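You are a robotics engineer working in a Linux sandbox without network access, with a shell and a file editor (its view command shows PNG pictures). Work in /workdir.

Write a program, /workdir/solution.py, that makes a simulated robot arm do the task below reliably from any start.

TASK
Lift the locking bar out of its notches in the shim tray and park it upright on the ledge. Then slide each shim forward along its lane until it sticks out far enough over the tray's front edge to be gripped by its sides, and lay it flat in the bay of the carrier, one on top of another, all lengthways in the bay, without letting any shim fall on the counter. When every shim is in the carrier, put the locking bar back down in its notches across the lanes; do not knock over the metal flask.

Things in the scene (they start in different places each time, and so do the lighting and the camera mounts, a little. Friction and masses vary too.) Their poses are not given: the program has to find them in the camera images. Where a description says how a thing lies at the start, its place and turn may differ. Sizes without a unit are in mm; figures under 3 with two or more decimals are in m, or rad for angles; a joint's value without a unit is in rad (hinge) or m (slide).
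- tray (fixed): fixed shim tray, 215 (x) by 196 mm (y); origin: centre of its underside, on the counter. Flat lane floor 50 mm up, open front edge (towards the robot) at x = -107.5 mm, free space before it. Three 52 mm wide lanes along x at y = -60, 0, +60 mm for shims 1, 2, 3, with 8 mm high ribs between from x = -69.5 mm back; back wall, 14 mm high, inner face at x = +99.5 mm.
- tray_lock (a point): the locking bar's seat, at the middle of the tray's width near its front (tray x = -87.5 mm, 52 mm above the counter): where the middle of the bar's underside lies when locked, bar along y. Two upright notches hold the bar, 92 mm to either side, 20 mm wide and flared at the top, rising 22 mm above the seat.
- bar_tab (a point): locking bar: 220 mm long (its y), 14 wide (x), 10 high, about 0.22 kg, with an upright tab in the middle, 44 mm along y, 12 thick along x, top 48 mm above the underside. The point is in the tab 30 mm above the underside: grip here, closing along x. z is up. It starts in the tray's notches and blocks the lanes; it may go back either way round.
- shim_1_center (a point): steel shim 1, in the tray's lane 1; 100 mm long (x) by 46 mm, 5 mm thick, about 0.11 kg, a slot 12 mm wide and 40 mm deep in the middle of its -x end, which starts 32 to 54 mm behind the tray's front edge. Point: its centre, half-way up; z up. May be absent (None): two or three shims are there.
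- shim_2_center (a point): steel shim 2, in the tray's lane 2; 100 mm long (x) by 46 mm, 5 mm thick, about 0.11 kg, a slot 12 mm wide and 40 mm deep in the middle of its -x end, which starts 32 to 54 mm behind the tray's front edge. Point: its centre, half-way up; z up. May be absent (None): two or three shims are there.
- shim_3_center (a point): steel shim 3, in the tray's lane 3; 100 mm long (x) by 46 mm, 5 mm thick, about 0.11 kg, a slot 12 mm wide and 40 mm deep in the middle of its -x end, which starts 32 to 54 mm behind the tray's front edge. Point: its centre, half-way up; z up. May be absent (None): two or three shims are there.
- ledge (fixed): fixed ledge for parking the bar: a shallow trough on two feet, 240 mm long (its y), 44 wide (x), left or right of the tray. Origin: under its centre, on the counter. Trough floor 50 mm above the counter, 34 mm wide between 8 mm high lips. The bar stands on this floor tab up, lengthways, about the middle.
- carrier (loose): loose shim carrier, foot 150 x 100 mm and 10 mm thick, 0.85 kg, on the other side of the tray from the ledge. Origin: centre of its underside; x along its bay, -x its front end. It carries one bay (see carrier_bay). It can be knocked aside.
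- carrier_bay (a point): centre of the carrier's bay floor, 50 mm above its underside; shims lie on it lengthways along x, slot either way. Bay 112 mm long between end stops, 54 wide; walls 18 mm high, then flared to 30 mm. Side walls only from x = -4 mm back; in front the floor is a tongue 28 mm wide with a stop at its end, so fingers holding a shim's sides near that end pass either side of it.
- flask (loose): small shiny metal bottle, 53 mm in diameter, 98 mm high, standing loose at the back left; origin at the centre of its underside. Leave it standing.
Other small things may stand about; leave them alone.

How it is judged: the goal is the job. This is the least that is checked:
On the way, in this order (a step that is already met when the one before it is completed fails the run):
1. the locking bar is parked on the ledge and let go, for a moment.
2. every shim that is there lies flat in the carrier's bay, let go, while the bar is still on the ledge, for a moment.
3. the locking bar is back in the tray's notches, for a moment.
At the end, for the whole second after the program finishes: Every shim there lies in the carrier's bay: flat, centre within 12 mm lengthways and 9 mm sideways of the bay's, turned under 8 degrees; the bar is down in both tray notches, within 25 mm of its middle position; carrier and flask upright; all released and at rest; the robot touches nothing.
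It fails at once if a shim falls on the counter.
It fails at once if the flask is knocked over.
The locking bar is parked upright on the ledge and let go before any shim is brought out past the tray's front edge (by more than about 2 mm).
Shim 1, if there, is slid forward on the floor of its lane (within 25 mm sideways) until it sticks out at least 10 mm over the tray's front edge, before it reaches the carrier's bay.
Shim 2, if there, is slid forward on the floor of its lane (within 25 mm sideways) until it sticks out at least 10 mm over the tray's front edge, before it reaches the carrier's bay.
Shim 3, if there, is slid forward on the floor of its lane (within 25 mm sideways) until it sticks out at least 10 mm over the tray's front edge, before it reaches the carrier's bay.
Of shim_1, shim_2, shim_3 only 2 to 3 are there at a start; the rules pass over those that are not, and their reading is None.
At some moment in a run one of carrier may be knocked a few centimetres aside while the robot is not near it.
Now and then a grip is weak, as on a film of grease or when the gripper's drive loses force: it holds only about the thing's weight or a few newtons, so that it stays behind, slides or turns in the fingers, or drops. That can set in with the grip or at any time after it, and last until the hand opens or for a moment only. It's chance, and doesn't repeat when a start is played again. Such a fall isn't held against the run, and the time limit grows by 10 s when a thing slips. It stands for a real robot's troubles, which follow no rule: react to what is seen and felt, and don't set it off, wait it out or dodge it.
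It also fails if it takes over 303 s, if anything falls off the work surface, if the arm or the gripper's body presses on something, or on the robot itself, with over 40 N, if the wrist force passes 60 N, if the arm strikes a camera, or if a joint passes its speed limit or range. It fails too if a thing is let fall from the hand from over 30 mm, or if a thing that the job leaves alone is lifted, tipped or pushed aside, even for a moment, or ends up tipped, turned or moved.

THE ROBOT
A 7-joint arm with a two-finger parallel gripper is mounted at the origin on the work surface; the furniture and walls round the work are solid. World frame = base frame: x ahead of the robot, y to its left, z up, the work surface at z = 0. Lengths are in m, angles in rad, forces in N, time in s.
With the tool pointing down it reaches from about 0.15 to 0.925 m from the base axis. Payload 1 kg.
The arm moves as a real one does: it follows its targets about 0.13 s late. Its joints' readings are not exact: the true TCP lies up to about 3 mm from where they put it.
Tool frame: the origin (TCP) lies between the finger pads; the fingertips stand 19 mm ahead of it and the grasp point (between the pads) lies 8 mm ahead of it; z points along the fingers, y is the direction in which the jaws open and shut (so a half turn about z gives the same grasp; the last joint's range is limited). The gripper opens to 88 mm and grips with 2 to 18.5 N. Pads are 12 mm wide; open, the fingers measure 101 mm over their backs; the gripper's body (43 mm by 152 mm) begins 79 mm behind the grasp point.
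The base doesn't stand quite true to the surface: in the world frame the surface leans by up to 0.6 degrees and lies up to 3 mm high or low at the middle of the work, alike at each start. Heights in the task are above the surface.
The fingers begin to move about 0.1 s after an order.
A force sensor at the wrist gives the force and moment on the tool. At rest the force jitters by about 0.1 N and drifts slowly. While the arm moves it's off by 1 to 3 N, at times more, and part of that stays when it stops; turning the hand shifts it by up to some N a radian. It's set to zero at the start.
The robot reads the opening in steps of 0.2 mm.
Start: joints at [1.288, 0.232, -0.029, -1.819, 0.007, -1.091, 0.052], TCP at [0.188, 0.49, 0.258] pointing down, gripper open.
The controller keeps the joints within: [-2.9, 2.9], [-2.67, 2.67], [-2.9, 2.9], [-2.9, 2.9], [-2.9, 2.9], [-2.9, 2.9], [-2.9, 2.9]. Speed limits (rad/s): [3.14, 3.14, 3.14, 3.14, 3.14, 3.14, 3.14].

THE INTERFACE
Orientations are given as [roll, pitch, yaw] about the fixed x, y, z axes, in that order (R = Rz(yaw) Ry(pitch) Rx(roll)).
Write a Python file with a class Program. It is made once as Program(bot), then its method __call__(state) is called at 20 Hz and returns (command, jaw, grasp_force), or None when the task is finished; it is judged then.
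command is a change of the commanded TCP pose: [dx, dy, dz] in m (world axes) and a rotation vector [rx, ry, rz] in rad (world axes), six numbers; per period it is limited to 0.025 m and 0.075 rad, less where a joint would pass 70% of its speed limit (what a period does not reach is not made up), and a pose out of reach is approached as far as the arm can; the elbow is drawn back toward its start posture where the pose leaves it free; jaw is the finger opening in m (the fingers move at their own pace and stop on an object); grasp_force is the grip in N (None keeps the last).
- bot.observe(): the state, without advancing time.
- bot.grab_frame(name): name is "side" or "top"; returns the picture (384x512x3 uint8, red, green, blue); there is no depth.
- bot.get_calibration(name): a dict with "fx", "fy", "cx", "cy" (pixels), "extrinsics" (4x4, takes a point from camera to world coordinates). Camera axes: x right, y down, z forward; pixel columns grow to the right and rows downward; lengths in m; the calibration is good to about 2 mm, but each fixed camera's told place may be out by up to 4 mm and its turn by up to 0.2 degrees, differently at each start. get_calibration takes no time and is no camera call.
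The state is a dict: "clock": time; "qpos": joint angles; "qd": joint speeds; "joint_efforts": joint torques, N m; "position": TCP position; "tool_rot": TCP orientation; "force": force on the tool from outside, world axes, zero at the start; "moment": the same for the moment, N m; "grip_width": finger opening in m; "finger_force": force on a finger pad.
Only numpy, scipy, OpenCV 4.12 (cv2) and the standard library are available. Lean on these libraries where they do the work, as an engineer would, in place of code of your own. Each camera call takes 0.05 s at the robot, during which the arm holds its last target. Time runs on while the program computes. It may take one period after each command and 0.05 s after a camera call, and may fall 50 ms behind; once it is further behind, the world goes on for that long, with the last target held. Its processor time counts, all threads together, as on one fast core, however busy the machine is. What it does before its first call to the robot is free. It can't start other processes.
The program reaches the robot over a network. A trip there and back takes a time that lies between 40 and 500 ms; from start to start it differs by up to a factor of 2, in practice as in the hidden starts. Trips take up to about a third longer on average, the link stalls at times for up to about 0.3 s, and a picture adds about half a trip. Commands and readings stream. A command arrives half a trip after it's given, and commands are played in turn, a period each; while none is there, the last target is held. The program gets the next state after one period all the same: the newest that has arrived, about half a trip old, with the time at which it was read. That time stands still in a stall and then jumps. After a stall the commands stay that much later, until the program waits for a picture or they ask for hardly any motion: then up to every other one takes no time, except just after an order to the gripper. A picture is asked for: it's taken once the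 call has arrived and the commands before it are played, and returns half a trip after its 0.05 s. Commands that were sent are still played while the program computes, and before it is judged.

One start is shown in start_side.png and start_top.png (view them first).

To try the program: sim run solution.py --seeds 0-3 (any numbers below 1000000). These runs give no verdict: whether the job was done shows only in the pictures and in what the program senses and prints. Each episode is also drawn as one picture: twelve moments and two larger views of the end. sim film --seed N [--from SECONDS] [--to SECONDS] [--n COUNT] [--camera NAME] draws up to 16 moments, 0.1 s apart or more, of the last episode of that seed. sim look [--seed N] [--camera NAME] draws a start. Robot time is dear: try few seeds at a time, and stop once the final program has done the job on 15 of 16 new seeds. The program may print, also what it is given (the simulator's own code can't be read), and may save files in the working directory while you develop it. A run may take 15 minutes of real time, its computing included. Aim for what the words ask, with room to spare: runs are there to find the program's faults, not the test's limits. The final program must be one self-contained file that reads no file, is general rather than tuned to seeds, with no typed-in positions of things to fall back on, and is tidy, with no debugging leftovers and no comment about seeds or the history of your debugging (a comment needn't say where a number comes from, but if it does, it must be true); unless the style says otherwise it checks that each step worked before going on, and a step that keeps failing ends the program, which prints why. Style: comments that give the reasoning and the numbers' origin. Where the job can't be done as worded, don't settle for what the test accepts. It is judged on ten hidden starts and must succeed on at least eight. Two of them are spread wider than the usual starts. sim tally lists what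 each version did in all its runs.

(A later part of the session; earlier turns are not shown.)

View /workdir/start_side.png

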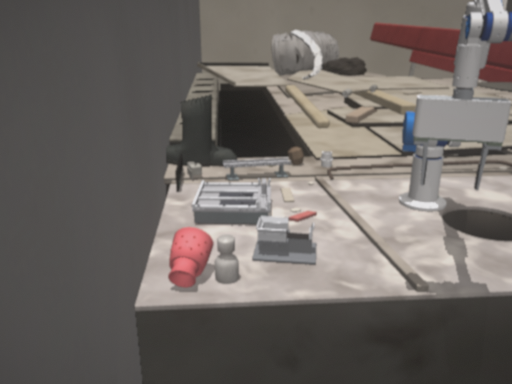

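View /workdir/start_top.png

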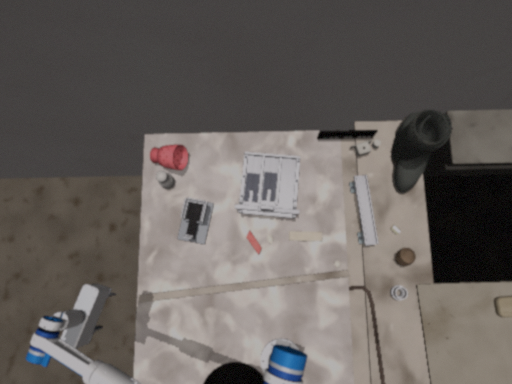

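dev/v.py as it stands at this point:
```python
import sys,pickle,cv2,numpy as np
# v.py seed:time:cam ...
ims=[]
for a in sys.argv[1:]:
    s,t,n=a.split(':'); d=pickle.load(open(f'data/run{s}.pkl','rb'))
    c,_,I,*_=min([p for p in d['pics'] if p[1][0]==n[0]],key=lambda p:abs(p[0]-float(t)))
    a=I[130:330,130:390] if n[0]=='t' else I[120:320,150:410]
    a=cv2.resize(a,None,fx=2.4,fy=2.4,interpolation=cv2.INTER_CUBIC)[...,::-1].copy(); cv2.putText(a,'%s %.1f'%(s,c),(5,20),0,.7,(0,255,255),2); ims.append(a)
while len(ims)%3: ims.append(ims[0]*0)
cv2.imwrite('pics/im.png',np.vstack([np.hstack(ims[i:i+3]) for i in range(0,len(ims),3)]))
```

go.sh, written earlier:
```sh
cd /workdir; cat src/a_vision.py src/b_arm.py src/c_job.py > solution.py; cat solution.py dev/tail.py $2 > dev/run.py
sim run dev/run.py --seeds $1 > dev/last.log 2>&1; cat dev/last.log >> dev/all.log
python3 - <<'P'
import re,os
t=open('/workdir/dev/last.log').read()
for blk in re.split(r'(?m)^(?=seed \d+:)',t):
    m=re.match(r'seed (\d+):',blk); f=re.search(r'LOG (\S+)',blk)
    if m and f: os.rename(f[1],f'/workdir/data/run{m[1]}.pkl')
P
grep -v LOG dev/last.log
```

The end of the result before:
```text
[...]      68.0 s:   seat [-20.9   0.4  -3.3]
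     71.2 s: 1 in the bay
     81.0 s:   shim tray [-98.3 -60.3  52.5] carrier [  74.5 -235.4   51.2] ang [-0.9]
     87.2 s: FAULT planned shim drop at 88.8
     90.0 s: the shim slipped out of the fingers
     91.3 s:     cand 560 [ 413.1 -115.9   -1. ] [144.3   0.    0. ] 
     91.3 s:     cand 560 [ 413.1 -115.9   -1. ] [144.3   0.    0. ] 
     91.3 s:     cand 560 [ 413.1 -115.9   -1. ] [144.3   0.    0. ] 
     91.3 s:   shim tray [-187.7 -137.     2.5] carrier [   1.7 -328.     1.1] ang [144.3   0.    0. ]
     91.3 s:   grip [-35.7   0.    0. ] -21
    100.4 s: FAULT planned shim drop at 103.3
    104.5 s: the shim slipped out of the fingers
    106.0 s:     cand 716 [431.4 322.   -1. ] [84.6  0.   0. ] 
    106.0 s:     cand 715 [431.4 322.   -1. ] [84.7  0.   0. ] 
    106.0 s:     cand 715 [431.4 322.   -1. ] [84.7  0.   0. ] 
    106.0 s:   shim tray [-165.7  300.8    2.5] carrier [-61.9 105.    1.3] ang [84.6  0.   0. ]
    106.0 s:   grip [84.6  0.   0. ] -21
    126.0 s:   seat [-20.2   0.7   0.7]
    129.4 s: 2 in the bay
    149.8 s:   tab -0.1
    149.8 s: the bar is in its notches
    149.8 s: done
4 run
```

```bash
cd /workdir; python3 dev/v.py 10:59:t 10:59:s 12:95:t 13:91:t 13:106:t 13:129:t 11:70:t 11:137:t 12:177:t; sim tally | tail -3
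```

View /workdir/pics/im.png

```text
version 6, dev/run.py: 4 runs, on seeds 10-13; peak wrist force 65 N, highest fall 0 mm, largest shift of a thing to be left alone 0 mm
version 7, dev/run.py: 4 runs, on seeds 10-13; peak wrist force 20 N, highest fall 70 mm, largest shift of a thing to be left alone 22 mm
The program as it stands hasn't run.
```

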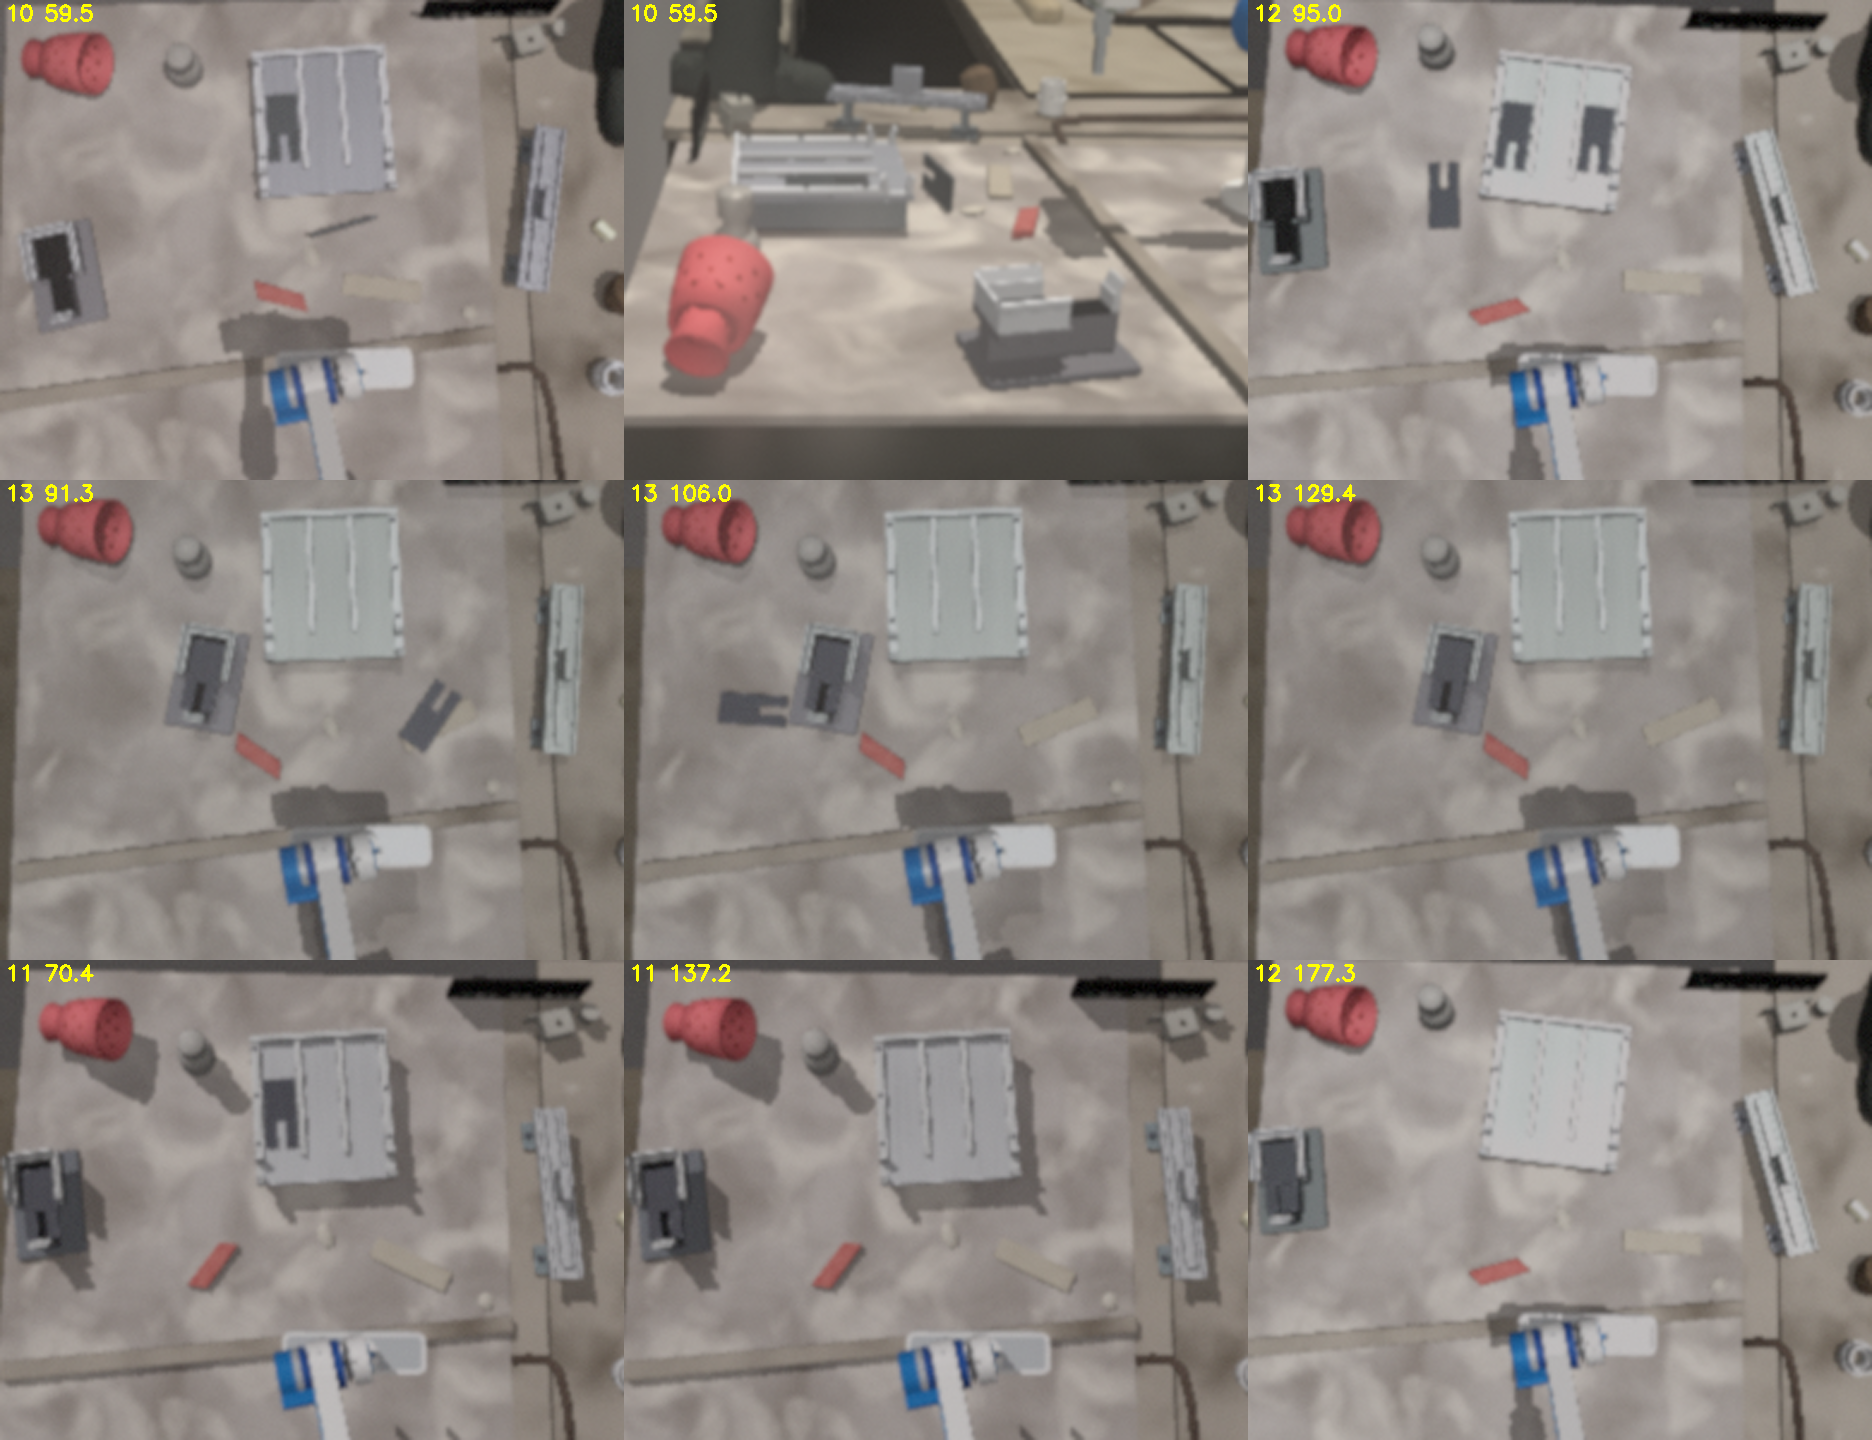

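```bash
cd /workdir; cat dev/fault.py - > dev/f2.py <<'E'
    def stow_shim(s, shim):
        yield from s.look()
MAXF=3; PROB=.85; KINDS={'bar':['drop']}; TIMES={'bar':(0.3,7)}
E
bash dev/go.sh 14-17 dev/f2.py | grep -v drawn
```

```text
seed 14: ran (60.41 s, 4.58 s of it while the program computed)
  peaks (forces smoothed over 0.04 s; joint_speed as a share of its limit): {'wrist_N': 20.05, 'joint_speed': 0.39}
  printed:
     16.1 s: found the tray with 3 shims, the carrier and the ledge
     24.7 s: FAULT planned bar drop at 29.9
     30.7 s: the bar slipped out of the fingers
     35.7 s:   tab -2.3
     35.7 s: the bar is on the ledge
     39.0 s: the carrier has been moved
     47.2 s: FAULT planned bar drop at 52.1
     58.3 s:   tab -0.1
     58.3 s: the bar is in its notches
     58.3 s: done
seed 15: ran (65.78 s, 4.89 s of it while the program computed)
  peaks (forces smoothed over 0.04 s; joint_speed as a share of its limit): {'wrist_N': 10.44, 'joint_speed': 0.44}
  printed:
     16.3 s: found the tray with 3 shims, the carrier and the ledge
     25.4 s: FAULT planned bar drop at 32.1
     38.8 s:   tab -2.0
     38.8 s: the bar is on the ledge
     42.0 s: the carrier has been moved
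     63.9 s:   tab -0.2
     63.9 s: the bar is in its notches
     63.9 s: done
seed 16: ran (63.92 s, 2.67 s of it while the program computed)
  peaks (forces smoothed over 0.04 s; joint_speed as a share of its limit): {'wrist_N': 9.15, 'joint_speed': 0.36}
  printed:
     15.3 s: found the tray with 2 shims, the carrier and the ledge
     38.3 s:   tab -2.2
     38.3 s: the bar is on the ledge
     48.7 s: FAULT planned bar drop at 55.6
     62.0 s:   tab 0.1
     62.0 s: the bar is in its notches
     62.0 s: done
seed 17: ran (123.07 s, 10.89 s of it while the program computed)
  peaks (forces smoothed over 0.04 s; joint_speed as a share of its limit): {'wrist_N': 9.13, 'joint_speed': 0.7}
  printed:
     16.1 s: found the tray with 3 shims, the carrier and the ledge
     24.3 s: FAULT planned bar drop at 28.1
     28.9 s: the bar slipped out of the fingers
     34.8 s:   tab -2.1
     34.8 s: the bar is on the ledge
     38.0 s: the carrier has been moved
     46.4 s: FAULT planned bar drop at 48.7
     49.5 s: the bar slipped out of the fingers
     51.7 s:     cand 364 [ 444.8 -297.    45.4] [ 87.8 -25.3  -0. ] side
     51.7 s:     cand 356 [ 453.8 -285.5   45.8] [-91.8 -15.4  -0. ] side
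     51.7 s:     cand 354 [ 447.7 -293.4   46.5] [88.2  0.   0. ] 
     51.7 s: found the bar on its side
     75.3 s:     cand 365 [ 445.3 -297.    45.4] [ 87.6 -25.3  -0. ] side
     75.3 s:     cand 356 [ 452.8 -285.5   45.8] [-91.7 -15.4  -0. ] side
     75.3 s:     cand 353 [ 446.9 -293.3   46.5] [88.1  0.   0. ] 
     75.3 s: found the bar on its side
     98.7 s:     cand 367 [ 445.  -297.    45.4] [ 87.5 -25.3  -0. ] side
     98.7 s:     cand 355 [ 456.8 -285.5   45.8] [-92.1 -15.4  -0. ] side
     98.7 s:     cand 353 [ 446.7 -293.3   46.5] [88.1  0.   0. ] 
     98.7 s: found the bar on its side
    119.4 s: stopped: the bar could not be stood up
4 run
```

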